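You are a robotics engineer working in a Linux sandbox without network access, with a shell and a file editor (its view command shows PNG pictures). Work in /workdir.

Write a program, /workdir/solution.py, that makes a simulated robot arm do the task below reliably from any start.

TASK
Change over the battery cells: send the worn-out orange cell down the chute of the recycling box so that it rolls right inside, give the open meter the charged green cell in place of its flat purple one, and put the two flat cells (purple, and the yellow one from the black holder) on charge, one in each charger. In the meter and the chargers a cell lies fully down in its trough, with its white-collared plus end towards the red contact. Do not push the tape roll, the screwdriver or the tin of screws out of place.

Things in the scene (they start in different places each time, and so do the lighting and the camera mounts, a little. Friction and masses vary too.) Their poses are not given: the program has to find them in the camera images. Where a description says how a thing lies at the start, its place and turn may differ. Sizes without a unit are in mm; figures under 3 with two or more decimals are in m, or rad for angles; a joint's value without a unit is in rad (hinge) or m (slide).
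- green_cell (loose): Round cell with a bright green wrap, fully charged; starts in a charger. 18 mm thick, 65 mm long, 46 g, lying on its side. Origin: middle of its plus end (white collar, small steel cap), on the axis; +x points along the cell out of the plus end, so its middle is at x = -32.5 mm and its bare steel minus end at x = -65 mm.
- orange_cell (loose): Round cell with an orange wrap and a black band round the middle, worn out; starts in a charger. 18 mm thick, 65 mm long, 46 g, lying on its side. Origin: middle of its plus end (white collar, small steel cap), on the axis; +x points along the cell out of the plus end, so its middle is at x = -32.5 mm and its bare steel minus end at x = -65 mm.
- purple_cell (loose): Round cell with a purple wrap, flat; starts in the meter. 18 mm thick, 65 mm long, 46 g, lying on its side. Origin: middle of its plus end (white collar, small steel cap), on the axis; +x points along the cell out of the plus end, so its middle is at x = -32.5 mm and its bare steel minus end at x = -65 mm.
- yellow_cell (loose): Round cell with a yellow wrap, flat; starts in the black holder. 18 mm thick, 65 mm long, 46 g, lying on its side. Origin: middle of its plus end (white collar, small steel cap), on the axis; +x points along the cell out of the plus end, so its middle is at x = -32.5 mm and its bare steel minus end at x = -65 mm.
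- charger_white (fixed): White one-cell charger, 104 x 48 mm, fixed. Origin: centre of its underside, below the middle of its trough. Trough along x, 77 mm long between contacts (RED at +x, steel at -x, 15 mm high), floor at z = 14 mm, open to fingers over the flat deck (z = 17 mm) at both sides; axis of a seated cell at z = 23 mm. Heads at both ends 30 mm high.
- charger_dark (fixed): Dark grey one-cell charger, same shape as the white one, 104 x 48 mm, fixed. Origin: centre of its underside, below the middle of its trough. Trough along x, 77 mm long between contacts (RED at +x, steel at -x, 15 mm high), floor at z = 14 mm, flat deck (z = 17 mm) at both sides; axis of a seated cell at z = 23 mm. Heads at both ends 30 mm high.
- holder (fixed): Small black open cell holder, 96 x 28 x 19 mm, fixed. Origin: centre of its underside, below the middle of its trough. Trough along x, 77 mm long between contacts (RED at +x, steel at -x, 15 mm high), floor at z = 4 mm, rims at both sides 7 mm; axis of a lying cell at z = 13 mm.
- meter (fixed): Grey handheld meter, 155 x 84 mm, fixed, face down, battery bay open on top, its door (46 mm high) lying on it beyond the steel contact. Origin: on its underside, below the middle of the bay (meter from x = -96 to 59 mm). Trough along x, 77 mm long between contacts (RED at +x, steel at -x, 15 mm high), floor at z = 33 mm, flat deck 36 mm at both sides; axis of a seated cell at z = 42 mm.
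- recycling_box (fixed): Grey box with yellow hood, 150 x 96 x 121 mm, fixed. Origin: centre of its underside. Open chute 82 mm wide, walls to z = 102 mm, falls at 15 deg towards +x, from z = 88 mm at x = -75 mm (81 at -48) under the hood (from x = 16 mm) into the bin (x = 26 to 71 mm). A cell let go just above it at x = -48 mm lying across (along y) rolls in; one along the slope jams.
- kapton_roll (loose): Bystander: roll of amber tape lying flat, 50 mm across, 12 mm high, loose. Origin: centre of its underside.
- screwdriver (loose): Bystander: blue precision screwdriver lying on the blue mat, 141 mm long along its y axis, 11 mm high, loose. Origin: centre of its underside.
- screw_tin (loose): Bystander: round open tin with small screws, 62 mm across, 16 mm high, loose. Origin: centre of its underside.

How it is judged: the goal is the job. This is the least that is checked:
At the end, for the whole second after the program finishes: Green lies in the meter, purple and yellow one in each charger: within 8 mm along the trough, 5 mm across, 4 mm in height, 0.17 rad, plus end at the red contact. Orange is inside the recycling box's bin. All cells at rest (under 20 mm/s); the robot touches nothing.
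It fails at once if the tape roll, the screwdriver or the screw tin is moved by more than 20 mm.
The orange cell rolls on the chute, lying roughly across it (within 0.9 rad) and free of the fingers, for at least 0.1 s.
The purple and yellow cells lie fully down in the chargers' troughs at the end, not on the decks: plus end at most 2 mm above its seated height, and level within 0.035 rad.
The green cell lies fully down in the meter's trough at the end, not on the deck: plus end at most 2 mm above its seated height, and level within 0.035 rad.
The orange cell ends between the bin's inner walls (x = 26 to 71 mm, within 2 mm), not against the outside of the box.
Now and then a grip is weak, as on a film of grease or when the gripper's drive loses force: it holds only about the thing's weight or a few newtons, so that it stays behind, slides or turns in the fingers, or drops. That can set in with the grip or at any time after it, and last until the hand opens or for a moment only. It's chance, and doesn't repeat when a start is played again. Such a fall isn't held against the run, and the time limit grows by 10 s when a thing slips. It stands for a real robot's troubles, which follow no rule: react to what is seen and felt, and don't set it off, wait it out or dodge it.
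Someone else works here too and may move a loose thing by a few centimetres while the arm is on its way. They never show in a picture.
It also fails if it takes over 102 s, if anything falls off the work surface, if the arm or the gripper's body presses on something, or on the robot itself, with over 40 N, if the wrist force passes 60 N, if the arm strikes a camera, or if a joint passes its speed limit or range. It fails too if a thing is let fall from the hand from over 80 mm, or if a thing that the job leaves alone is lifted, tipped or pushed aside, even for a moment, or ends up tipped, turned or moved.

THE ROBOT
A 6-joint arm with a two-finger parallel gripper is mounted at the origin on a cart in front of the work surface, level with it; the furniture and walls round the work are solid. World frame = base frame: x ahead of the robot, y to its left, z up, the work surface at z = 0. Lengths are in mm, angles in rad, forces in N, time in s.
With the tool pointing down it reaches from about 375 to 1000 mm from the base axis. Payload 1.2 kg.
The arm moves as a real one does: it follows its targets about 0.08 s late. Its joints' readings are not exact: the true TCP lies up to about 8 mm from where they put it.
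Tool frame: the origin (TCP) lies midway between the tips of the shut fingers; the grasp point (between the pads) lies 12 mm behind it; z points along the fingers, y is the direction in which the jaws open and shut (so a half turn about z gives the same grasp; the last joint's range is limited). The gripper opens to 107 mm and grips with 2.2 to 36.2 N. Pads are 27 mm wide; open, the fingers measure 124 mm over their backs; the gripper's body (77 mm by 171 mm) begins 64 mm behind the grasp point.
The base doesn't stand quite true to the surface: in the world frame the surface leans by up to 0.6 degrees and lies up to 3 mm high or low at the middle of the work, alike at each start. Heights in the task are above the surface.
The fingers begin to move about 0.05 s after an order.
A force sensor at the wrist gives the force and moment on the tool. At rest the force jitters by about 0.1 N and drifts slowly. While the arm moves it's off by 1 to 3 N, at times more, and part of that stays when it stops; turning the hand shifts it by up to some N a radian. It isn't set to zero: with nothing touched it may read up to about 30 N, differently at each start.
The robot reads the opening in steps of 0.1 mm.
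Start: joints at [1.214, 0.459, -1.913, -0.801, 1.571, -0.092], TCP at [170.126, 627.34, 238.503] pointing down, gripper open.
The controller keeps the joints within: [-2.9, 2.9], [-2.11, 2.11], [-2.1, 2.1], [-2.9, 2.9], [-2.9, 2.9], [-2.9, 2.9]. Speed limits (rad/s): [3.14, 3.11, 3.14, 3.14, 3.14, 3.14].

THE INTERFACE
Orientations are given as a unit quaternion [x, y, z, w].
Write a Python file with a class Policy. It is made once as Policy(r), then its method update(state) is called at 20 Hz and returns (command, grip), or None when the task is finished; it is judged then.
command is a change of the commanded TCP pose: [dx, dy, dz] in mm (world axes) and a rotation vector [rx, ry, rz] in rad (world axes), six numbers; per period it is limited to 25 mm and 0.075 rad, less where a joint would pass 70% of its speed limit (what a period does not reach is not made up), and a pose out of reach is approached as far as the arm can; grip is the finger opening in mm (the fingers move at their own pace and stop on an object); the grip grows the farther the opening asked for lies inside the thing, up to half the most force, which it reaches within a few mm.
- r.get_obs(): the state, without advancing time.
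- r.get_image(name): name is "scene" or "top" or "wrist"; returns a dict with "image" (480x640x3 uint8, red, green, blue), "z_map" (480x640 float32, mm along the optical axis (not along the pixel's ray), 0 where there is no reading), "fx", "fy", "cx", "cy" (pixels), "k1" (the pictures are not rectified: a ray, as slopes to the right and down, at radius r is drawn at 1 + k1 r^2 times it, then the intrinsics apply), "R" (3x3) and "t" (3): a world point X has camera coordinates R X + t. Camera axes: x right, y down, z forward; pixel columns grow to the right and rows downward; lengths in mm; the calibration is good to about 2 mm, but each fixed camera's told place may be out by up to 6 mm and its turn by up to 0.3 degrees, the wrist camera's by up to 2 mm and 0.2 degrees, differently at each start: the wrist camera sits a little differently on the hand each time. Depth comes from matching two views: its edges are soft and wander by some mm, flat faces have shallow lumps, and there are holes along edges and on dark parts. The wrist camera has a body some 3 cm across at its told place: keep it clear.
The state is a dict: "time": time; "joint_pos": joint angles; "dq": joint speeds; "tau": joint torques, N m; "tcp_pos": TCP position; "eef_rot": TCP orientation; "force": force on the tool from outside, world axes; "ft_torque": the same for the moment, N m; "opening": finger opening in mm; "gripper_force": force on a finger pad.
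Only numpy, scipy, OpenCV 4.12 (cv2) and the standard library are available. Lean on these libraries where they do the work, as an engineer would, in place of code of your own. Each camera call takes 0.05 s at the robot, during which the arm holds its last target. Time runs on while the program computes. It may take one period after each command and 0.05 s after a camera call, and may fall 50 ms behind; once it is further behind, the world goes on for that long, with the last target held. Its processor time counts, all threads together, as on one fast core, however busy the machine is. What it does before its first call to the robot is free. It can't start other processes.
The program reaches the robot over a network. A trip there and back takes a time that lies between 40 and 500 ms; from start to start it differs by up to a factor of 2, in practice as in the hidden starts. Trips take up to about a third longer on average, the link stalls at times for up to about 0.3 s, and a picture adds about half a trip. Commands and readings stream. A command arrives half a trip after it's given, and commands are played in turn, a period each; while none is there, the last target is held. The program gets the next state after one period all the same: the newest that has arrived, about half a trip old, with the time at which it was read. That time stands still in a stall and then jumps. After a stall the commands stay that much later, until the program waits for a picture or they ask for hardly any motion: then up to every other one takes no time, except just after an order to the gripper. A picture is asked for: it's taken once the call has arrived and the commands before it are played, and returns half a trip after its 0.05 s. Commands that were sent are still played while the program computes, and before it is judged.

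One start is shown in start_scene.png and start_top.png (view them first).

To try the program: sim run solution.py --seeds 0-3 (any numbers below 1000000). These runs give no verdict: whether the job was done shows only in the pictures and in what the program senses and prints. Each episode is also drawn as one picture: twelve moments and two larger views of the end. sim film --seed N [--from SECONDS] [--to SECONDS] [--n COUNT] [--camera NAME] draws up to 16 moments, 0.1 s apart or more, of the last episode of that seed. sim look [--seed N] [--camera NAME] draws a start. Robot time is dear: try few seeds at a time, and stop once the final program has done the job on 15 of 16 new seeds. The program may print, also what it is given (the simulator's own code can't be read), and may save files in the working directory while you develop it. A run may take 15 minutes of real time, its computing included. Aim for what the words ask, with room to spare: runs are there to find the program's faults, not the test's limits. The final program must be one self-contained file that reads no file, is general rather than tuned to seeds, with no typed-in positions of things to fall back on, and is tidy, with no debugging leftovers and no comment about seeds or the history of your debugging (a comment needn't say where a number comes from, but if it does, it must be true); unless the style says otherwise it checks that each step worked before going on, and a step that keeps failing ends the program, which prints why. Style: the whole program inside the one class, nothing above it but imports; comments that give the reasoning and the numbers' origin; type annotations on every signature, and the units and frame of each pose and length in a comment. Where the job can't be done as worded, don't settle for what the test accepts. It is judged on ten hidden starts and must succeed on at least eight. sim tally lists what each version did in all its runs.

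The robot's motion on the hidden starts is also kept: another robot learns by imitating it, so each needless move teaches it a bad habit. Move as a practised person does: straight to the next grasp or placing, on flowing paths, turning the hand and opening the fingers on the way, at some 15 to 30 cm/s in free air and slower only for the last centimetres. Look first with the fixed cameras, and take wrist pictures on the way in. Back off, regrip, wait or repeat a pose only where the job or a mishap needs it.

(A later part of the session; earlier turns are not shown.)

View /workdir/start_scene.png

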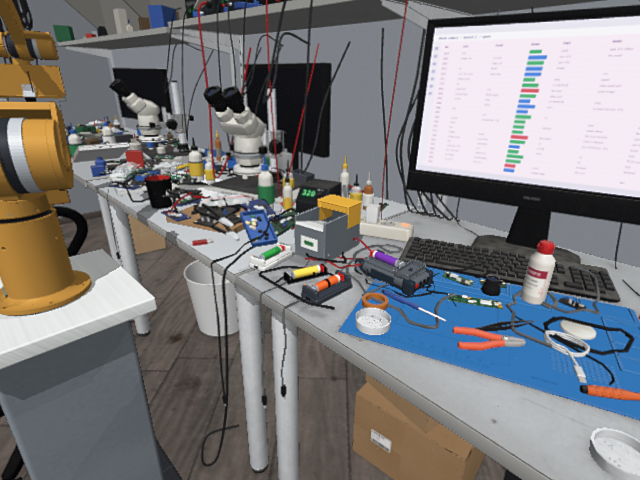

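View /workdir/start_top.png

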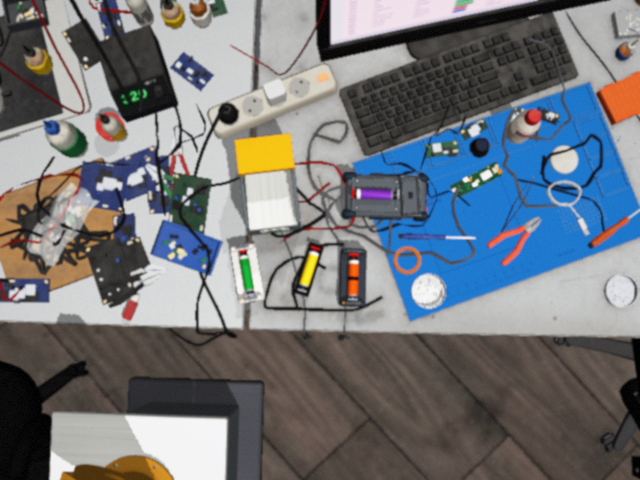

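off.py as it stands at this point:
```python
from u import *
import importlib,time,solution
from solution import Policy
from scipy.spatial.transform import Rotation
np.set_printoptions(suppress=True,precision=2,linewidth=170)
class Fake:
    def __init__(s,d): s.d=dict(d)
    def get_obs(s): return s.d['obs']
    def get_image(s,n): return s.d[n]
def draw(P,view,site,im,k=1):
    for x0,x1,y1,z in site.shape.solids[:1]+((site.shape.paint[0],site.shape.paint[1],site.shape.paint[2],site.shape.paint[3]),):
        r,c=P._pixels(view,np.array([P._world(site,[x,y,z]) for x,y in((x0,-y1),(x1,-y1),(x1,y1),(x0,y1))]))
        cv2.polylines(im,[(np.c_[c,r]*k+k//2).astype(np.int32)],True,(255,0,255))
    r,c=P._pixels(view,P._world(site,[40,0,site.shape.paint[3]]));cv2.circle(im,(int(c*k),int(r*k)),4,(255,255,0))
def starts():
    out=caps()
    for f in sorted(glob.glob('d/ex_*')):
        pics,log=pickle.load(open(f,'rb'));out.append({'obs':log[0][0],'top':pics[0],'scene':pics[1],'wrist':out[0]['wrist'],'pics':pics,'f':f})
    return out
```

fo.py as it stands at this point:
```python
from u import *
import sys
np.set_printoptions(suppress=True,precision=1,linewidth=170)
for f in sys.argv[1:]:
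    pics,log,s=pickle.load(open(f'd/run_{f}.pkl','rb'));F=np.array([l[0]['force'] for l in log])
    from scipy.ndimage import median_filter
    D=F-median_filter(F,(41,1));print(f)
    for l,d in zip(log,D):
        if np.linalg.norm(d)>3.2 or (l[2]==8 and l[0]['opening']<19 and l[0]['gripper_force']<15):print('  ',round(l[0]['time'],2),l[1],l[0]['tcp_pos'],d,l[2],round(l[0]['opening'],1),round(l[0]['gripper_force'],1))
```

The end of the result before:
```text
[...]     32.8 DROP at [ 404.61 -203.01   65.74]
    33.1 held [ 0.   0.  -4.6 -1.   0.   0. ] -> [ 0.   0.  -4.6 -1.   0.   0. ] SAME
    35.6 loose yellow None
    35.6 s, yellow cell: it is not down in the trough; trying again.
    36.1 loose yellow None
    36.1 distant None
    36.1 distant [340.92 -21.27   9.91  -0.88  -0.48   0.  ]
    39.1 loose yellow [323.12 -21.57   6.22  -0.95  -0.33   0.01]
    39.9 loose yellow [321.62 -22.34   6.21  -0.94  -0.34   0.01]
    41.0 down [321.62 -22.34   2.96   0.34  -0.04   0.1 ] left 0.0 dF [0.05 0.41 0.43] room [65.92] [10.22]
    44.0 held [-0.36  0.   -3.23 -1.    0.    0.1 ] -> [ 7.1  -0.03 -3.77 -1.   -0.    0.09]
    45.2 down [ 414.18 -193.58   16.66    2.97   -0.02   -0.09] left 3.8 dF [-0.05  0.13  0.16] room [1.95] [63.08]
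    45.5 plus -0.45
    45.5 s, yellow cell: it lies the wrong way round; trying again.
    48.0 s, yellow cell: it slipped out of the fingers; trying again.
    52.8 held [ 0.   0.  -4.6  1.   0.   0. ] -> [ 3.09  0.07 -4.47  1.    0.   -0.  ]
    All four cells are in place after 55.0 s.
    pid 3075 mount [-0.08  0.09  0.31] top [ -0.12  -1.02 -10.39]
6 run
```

```bash
cd /workdir; cat > t15.py <<'E'
from off import *
def load(f):
    pics,log,s=pickle.load(open(f'd/run_{f}.pkl','rb'));F=Fake({'obs':log[0][0],'top':pics[0],'scene':pics[1],'wrist':pics[2]});P=Policy(F);P._survey();P._calibrate_wrist();return pics,log,s,F,P
if __name__=='__main__':
  o=[]
  for f,ts in((3006,(20.3,22.9)),(3027,(33.4,)),(3032,(18.2,)),(3031,(25.1,)),(3061,(17.8,)),(3075,(18.2,39.9,45.5))):
    pics,log,s,F,P=load(f)
    if f==3006: print(P.sites['green'].pos,P.sites['green'].yaw,s['green'])
    for t in ts:
        p=min((p for p in pics if p['cam']=='wrist'),key=lambda p:abs(p['obs']['time']-t));F.d['wrist']=p;v=P._shoot('wrist');im=p['image'][...,::-1].copy()
        for x in s.values():
            if np.linalg.norm(x.pos-v.tcp)<170:draw(P,v,x,im)
        o.append(im)
  cv2.imwrite('a.png',np.vstack([np.hstack(o[i:i+3]) for i in (0,3,6)]))
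E
python3 t15.py; python3 fo.py 3031 3061 3075 | head -120
```

View /workdir/a.png

```text
[466.03 -82.86  -3.5 ] 0.05371439677617861 namespace(shape=namespace(axis=23.0, paint=(-30, 26, 9, 23, 32), flats=((-38, 38, 12, 22, 17), (-50, -42, 0, 20, 30), (42, 50, 0, 20, 30), (-52, 52, 26, 36, 0), (-64, -54, 0, 26, 0), (54, 64, 0, 26, 0)), solids=((-52, 52, 24, 17), (-52, -38, 24, 30), (38, 52, 24, 30))), colour='green', pos=array([504.19, -92.82,  -3.5 ]), yaw=0.26316803375729886, measured=True, hidden=True, spread=(np.float64(2.713483198396594), np.float64(0.12827684569488726)))
3031
   16.27 [ 516.7 -374.3   76. ] [ 526.2 -392.5   78.2] [ 0.1 -0.   0.6] 8.0 17.6 0.0
   16.32 [ 514.8 -370.6   76. ] [ 523.6 -387.7   78.2] [ 0.3 -0.2 -0.3] 8.0 11.6 0.0
   16.37 [ 513.5 -368.2   76. ] [ 520.9 -382.8   78.1] [ 0.  -0.2  0.1] 8.0 9.2 0.0
   16.42 [ 512.8 -367.    76. ] [ 518.3 -378.    78.1] [0.2 0.7 0. ] 8.0 8.4 0.0
   25.02 [ 480.9 -307.9   15.5] [ 480.3 -309.1   15.8] [ -0.8 -13.    4. ] 38.0 34.8 6.2
   25.07 [ 480.9 -307.9   15.5] [ 480.2 -310.2   16. ] [ -3.8 -11.    1.3] 38.0 36.8 5.7
   25.26 [ 480.9 -307.9   15.5] [ 480.  -310.7   16. ] [ -2.3 -10.5   2.2] 38.0 37.9 5.7
   25.31 [ 480.9 -307.9   15.5] [ 480.  -310.7   16. ] [ -2.4 -10.5   2.1] 38.0 37.9 5.7
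   25.36 [ 480.9 -307.9   15.5] [ 480.  -310.7   16. ] [ -2.5 -10.4   2.2] 38.0 37.9 5.7
   25.41 [ 480.9 -307.9   15.5] [ 480.  -310.7   16. ] [ -2.5 -10.4   2.1] 38.0 37.9 5.7
   25.46 [ 480.9 -307.9   15.5] [ 480.  -310.7   16. ] [ -2.4 -10.6   2.1] 38.0 37.9 5.7
   25.51 [ 480.  -310.7   16.1] [ 480.  -310.7   16. ] [ -2.5 -10.5   2. ] 38.0 37.9 5.7
   25.56 [ 480.  -310.7   16.8] [ 480.  -310.7   16. ] [ -2.4 -10.4   1.7] 38.0 37.9 5.7
   25.61 [ 480.  -310.7   18.4] [ 480.  -310.7   16. ] [ -2.5 -10.4   1.7] 38.0 37.9 5.7
   25.66 [ 480.  -310.7   21.4] [ 480.  -310.7   16. ] [ -2.4 -10.3   1.5] 38.0 37.9 5.6
   25.71 [ 480.  -310.7   26. ] [ 480.1 -310.7   16.2] [-2.8 -8.8  0.7] 38.0 37.9 4.0
   25.76 [ 479.9 -310.6   32.3] [ 480.4 -310.5   16.7] [-1.5 -5.  -1.5] 38.0 37.9 1.9
   28.95 [ 406.6 -198.    24.6] [ 406.3 -197.9   13.9] [ 0.2  0.  -0.5] 8.0 17.7 10.1
   29.0 [ 406.8 -198.2   30.9] [ 406.4 -198.    14.8] [ 0.3 -0.1 -0.8] 8.0 18.0 2.5
   29.05 [ 407.2 -198.9   38.8] [ 406.3 -198.    16.9] [ 0.  -0.1 -1.1] 8.0 18.0 1.9
   29.1 [ 407.9 -200.1   48.2] [ 406.3 -198.    20.5] [-0.  -0.7  0. ] 8.0 16.8 1.8
   29.15 [ 408.8 -201.6   56.2] [ 406.3 -198.    25.8] [-0.5  0.3 -1.1] 8.0 11.6 0.0
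   29.2 [ 409.5 -202.7   61.9] [ 406.4 -198.3   32.9] [-0.2  0.8 -1. ] 8.0 9.3 0.0
   29.25 [ 409.9 -203.4   64.8] [ 406.7 -199.    41.6] [-0.2  0.  -0.6] 8.0 8.4 0.0
   30.94 [ 406.5 -197.7   14.7] [ 406.1 -197.6   13.8] [ 0.1 -0.4  0.4] 8.0 18.4 0.7
   34.27 [ 552.2 -443.3   31.8] [ 552.  -443.2   31.4] [1.3 0.2 3.1] 38.0 17.6 18.1
   40.72 [ 406.2 -197.6   14.3] [ 405.6 -197.6   13.7] [-0.6 -1.   3.6] 38.0 17.6 18.1
   40.77 [ 406.2 -197.6   14.3] [ 405.6 -197.6   13.7] [-0.6 -0.9  3.7] 38.0 17.6 18.1
   40.82 [ 406.2 -197.6   14.3] [ 405.6 -197.6   13.7] [-0.6 -0.9  3.2] 38.0 17.8 4.2
3061
   16.09 [ 475.1 -317.8   63.3] [ 483.2 -330.    70.5] [-0.1 -0.3 -0.9] 8.0 17.6 0.0
   16.14 [ 474.6 -317.1   62.9] [ 480.3 -325.6   68.6] [ 0.3  0.9 -1.1] 8.0 11.6 0.0
   16.19 [ 474.4 -316.7   62.8] [ 477.9 -321.9   67.1] [ 0.   0.4 -0. ] 8.0 9.2 0.0
   16.24 [ 474.3 -316.6   62.7] [ 476.2 -319.3   66. ] [-0.2  0.4 -0. ] 8.0 8.4 0.0
   29.55 [ 556.7 -440.    47.8] [ 557.6 -440.8   66.5] [-0.2  0.2  0.1] 8.0 16.4 0.0
   29.6 [ 556.7 -440.    45.6] [ 557.2 -440.2   57.8] [ 0.2 -0.  -0.8] 8.0 11.0 0.0
   29.65 [ 556.7 -440.    43.3] [ 556.7 -439.5   50.5] [ 0.3 -0.2 -0.6] 8.0 9.0 0.0
   29.7 [ 556.7 -440.    41.1] [ 556.2 -439.1   45.9] [-0.6  0.7 -0.5] 8.0 8.4 0.0
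   29.75 [ 556.7 -440.    38.8] [ 556.  -438.9   43.9] [-0.3  0.3 -0.4] 8.0 8.1 0.0
   29.8 [ 556.7 -440.    36.6] [ 556.4 -439.1   43.2] [0.5 0.4 1.1] 8.0 8.1 0.7
   29.85 [ 556.7 -440.    34.8] [ 556.8 -439.5   42.9] [-0.3  1.   5. ] 8.0 8.0 2.2
   29.9 [ 556.7 -440.    43.3] [ 556.9 -439.5   42.8] [-1.3  1.5 11.9] 8.0 8.0 5.1
   29.95 [ 556.7 -440.    43.3] [ 556.9 -439.6   42.7] [-1.9  2.5 18.7] 8.0 8.0 8.0
   30.0 [ 556.7 -440.    43.3] [ 556.9 -439.6   42.7] [-1.8  2.4 18.3] 8.0 8.0 7.7
   30.05 [ 556.7 -440.    43.3] [ 557.3 -440.    43.2] [-0.7 -0.2  0.2] 8.0 8.0 0.3
3075
   15.68 [ 399.  -356.5   65.6] [ 424.1 -366.9   75.8] [-0.2 -0.1  0.1] 8.0 17.6 0.0
   15.72 [ 396.3 -355.3   64.6] [ 417.5 -364.1   74.1] [-0.1 -0.3  0.4] 8.0 12.2 0.0
   15.78 [ 394.9 -354.7   64.1] [ 408.9 -360.4   71.5] [-1.   0.6  0.7] 8.0 9.2 0.0
   15.83 [ 394.4 -354.5   63.9] [ 402.8 -357.8   69.4] [-1.1  1.1  0.2] 8.0 8.4 0.0
   26.01 [ 406.3 -192.8   30.6] [ 405.9 -192.3   15.7] [ 0.4 -0.1 -0.7] 8.0 17.7 10.9
   26.06 [ 407.2 -194.3   37.9] [ 405.8 -192.3   17.8] [-0.7 -0.1 -1. ] 8.0 17.7 10.3
   26.11 [ 408.9 -197.1   46.3] [ 405.9 -192.3   21.4] [-0.7 -0.1 -0.6] 8.0 17.7 10.2
   26.16 [ 411.6 -201.5   55.4] [ 405.9 -192.4   26.6] [-0.8  0.4 -0.3] 8.0 17.7 10.2
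   26.21 [ 415.3 -207.4   64.9] [ 406.3 -192.9   33.5] [-1.  -0.1 -0. ] 8.0 17.7 10.2
   26.26 [ 419.6 -214.4   74.9] [ 407.6 -194.7   41.6] [-0.6  0.9 -0.3] 8.0 17.7 10.2
   26.31 [ 424.4 -222.2   85.1] [ 410.  -198.1   50.7] [-0.6  0.  -0.3] 8.0 17.7 10.2
   26.35 [ 429.4 -230.3   94.8] [ 412.6 -202.2   58.7] [-0.1  0.5 -1.4] 8.0 17.7 10.2
   26.41 [ 434.5 -238.5  103.4] [ 417.3 -209.4   70.3] [-0.6  1.   0. ] 8.0 17.7 10.2
   26.46 [ 439.7 -247.1  110.4] [ 421.9 -216.8   80.5] [-0.9  1.  -0.1] 8.0 17.7 10.2
   26.51 [ 445.1 -255.9  115.5] [ 426.8 -224.8   90.5] [ 0.3  0.  -1. ] 8.0 17.7 10.2
   26.56 [ 450.7 -264.9  118.5] [ 431.9 -233.1  100. ] [-0.2  0.  -1.1] 8.0 17.7 10.2
   26.61 [ 456.5 -274.3  120. ] [ 437.2 -241.6  108.3] [-0.6 -0.7  0.2] 8.0 17.7 10.2
   26.66 [ 462.3 -283.7  120.5] [ 442.6 -250.4  115.2] [-0.  -0.9  0.3] 8.0 17.7 10.2
   26.71 [ 468.2 -293.2  120.6] [ 448.2 -259.4  120.2] [-0.8 -0.1  1.1] 8.0 17.7 10.2
   26.76 [ 474.  -302.8  120.6] [ 454.  -268.6  123.1] [-0.9 -0.4  1.1] 8.0 17.7 10.2
   26.81 [ 479.9 -312.3  120.6] [ 459.7 -277.9  124.3] [-0.3 -0.1  0.9] 8.0 17.7 10.2
   26.86 [ 485.8 -321.8  120.6] [ 465.4 -287.4  124.4] [0.2 0.5 0.2] 8.0 17.7 10.2
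   26.91 [ 491.6 -331.3  120.5] [ 471.1 -296.8  124.1] [ 0.  -0.1 -0.8] 8.0 17.7 10.2
   26.96 [ 497.5 -340.9  120.2] [ 476.9 -306.3  123.7] [ 1.1  0.1 -0. ] 8.0 17.7 10.2
   27.0 [ 503.4 -350.4  119.2] [ 481.7 -314.2  123.6] [-0.5  0.6 -0.6] 8.0 17.7 10.2
   27.06 [ 509.2 -359.9  117.1] [ 488.6 -325.3  123.5] [-0.5  0.6  0. ] 8.0 17.7 10.2
   27.11 [ 515.1 -369.4  113.8] [ 494.5 -334.8  123.4] [ 0.6 -0.   0.8] 8.0 17.7 10.2
   27.16 [ 521.  -379.   109.2] [ 500.4 -344.4  122.9] [-0.4  0.4  0.1] 8.0 17.7 10.2
   27.21 [ 526.8 -388.4  103.7] [ 506.4 -354.   121.8] [-0.5 -0.4  0. ] 8.0 17.7 10.2
   27.26 [ 532.4 -397.5   97.8] [ 512.3 -363.6  119.6] [ 0.2 -0.6  0.9] 8.0 17.7 10.2
   27.3 [ 537.4 -405.6   92.2] [ 517.3 -371.6  116.8] [-0.  -0.5 -0.8] 8.0 17.7 10.2
   27.36 [ 541.5 -412.2   87.6] [ 524.2 -382.7  111.4] [-1.   0.2 -0.9] 8.0 17.7 10.2
   27.41 [ 544.5 -417.1   84.2] [ 529.9 -392.   105.6] [-0.1 -0.3 -1.3] 8.0 17.7 10.2
   27.46 [ 546.3 -420.1   82.1] [ 535.1 -400.6   99.3] [ 0.8  0.1 -1.4] 8.0 17.7 10.2
   27.51 [ 547.2 -421.6   81. ] [ 539.5 -408.    93.1] [ 1.1 -0.5 -0.2] 8.0 17.7 10.2
   27.56 [ 547.6 -422.1   80.7] [ 542.8 -413.8   87.6] [ 0.8 -0.4 -0.5] 8.0 17.7 10.2
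   27.61 [ 547.6 -422.2   80.6] [ 545.1 -417.9   83.4] [ 0.   0.1 -0.8] 8.0 17.7 10.2
   27.66 [ 547.6 -422.2   80. ] [ 546.4 -420.3   80.9] [ 0.2 -0.2 -0.9] 8.0 17.7 10.2
   27.84 [ 547.6 -422.2   77.5] [ 547.7 -422.    81.8] [0.1 0.2 0.1] 8.0 17.7 10.2
   27.89 [ 547.6 -422.3   72.5] [ 547.8 -422.1   82.3] [0.  0.2 0.3] 8.0 17.7 10.2
   27.94 [ 547.5 -422.4   65.7] [ 547.8 -422.1   82.3] [0.  0.3 0. ] 8.0 17.7 10.2
   27.99 [ 547.5 -422.5   59. ] [ 548.  -422.2   81.8] [-0.1 -0.   1.3] 8.0 17.7 10.2
   28.04 [ 547.4 -422.5   53.8] [ 548.3 -422.6   79.1] [ 0.  -0.3  1.2] 8.0 17.7 10.2
   28.09 [ 547.4 -422.5   50.2] [ 548.6 -422.9   73.8] [ 0.2 -0.2  1. ] 8.0 17.7 10.2
   28.14 [ 547.4 -422.5   47.6] [ 548.4 -423.    66.5] [ 0.6 -0.2  0.5] 8.0 17.7 10.2
   28.19 [ 547.4 -422.5   45.3] [ 547.9 -422.7   58.9] [ 0.  -0.2 -0.8] 8.0 17.7 10.2
   28.24 [ 547.4 -422.5   43.1] [ 547.4 -422.4   52.5] [-0.7 -0.1 -1.5] 8.0 17.7 10.2
   28.29 [ 547.4 -422.5   40.8] [ 547.  -422.2   48.1] [-0.   0.3 -0.8] 8.0 17.7 10.2
   28.34 [ 547.4 -422.5   38.6] [ 546.9 -422.1   45.4] [ 0.   0.1 -0.5] 8.0 17.7 10.2
   28.39 [ 547.4 -422.5   36.4] [ 547.  -422.2   43.7] [ 0.1  0.1 -0.3] 8.0 17.7 10.2
   28.44 [ 547.4 -422.5   34.6] [ 547.2 -422.4   42.2] [-0.   0.2 -0. ] 8.0 17.7 10.2
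   28.48 [ 547.4 -422.5   33.4] [ 547.3 -422.5   40.8] [-0.1  0.4 -0.3] 8.0 17.7 10.2
   28.54 [ 547.4 -422.5   32.8] [ 547.3 -422.5   38.5] [-0.4  0.2  0.5] 8.0 17.7 10.2
   28.59 [ 547.4 -422.5   32.7] [ 547.3 -422.5   36.4] [0.  0.1 0.2] 8.0 17.7 10.2
   28.64 [ 547.4 -422.5   32.7] [ 547.3 -422.4   34.6] [ 0.1  0.  -0.4] 8.0 17.7 10.2
   28.69 [ 547.4 -422.5   32.7] [ 547.2 -422.4   33.4] [ 0.4 -0.2 -0.3] 8.0 17.7 10.2
   33.11 [ 406.9 -192.3   62.5] [ 407.5 -193.    66.5] [0.1 1.2 0.2] 8.0 17.6 0.0
   33.29 [ 406.9 -192.3   60. ] [ 407.4 -192.3   64.8] [0.3 0.4 0. ] 8.0 8.2 0.0
   33.34 [ 406.9 -192.3   55. ] [ 407.2 -192.5   64.4] [0.1 0.1 0.1] 8.0 8.1 0.0
   33.39 [ 406.9 -192.3   48.3] [ 407.1 -192.6   63.9] [0.2 0.  0.3] 8.0 8.0 0.0
   33.44 [ 406.9 -192.3   41.6] [ 407.2 -192.8   62.6] [-0.  -0.2  1.1] 8.0 8.0 0.0
   33.49 [ 406.9 -192.3   36.3] [ 407.4 -192.9   59.4] [-0.   0.1  0.6] 8.0 8.0 0.0
   33.54 [ 406.9 -192.3   32.6] [ 407.5 -193.    53.9] [0.2 0.4 0.8] 8.0 8.0 0.0
   33.59 [ 406.9 -192.3   30. ] [ 407.3 -192.9   47. ] [-0.3  0.4  0.4] 8.0 8.0 0.0
   33.64 [ 406.9 -192.3   27.8] [ 406.8 -192.5   40. ] [ 0.6 -0.2 -0.5] 8.0 8.0 0.0
   33.69 [ 406.9 -192.3   25.5] [ 406.3 -192.2   34.3] [ 0.6  0.2 -0.3] 8.0 8.0 0.0
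   33.74 [ 406.9 -192.3   23.3] [ 405.9 -192.    30.5] [-0.1 -0.1 -0.7] 8.0 8.0 0.0
   33.79 [ 406.9 -192.3   21. ] [ 405.9 -191.9   28. ] [ 0.4  0.  -0.4] 8.0 8.0 0.0
   33.84 [ 406.9 -192.3   18.9] [ 406.  -192.    26.3] [-0.1 -0.7 -0.4] 8.0 8.0 0.0
   33.89 [ 406.9 -192.3   17. ] [ 406.2 -192.1   24.7] [-0.6 -0.5  0.1] 8.0 8.0 0.0
   33.94 [ 406.9 -192.3   15.8] [ 406.4 -192.3   22.8] [-0.2 -0.3  0. ] 8.0 8.0 0.0
   33.99 [ 406.9 -192.3   15.3] [ 406.6 -192.4   20.8] [ 0.2 -0.4  0.5] 8.0 8.0 0.0
   34.04 [ 406.9 -192.3   15.1] [ 406.7 -192.4   18.8] [ 0.3 -0.  -0.2] 8.0 8.0 0.0
```

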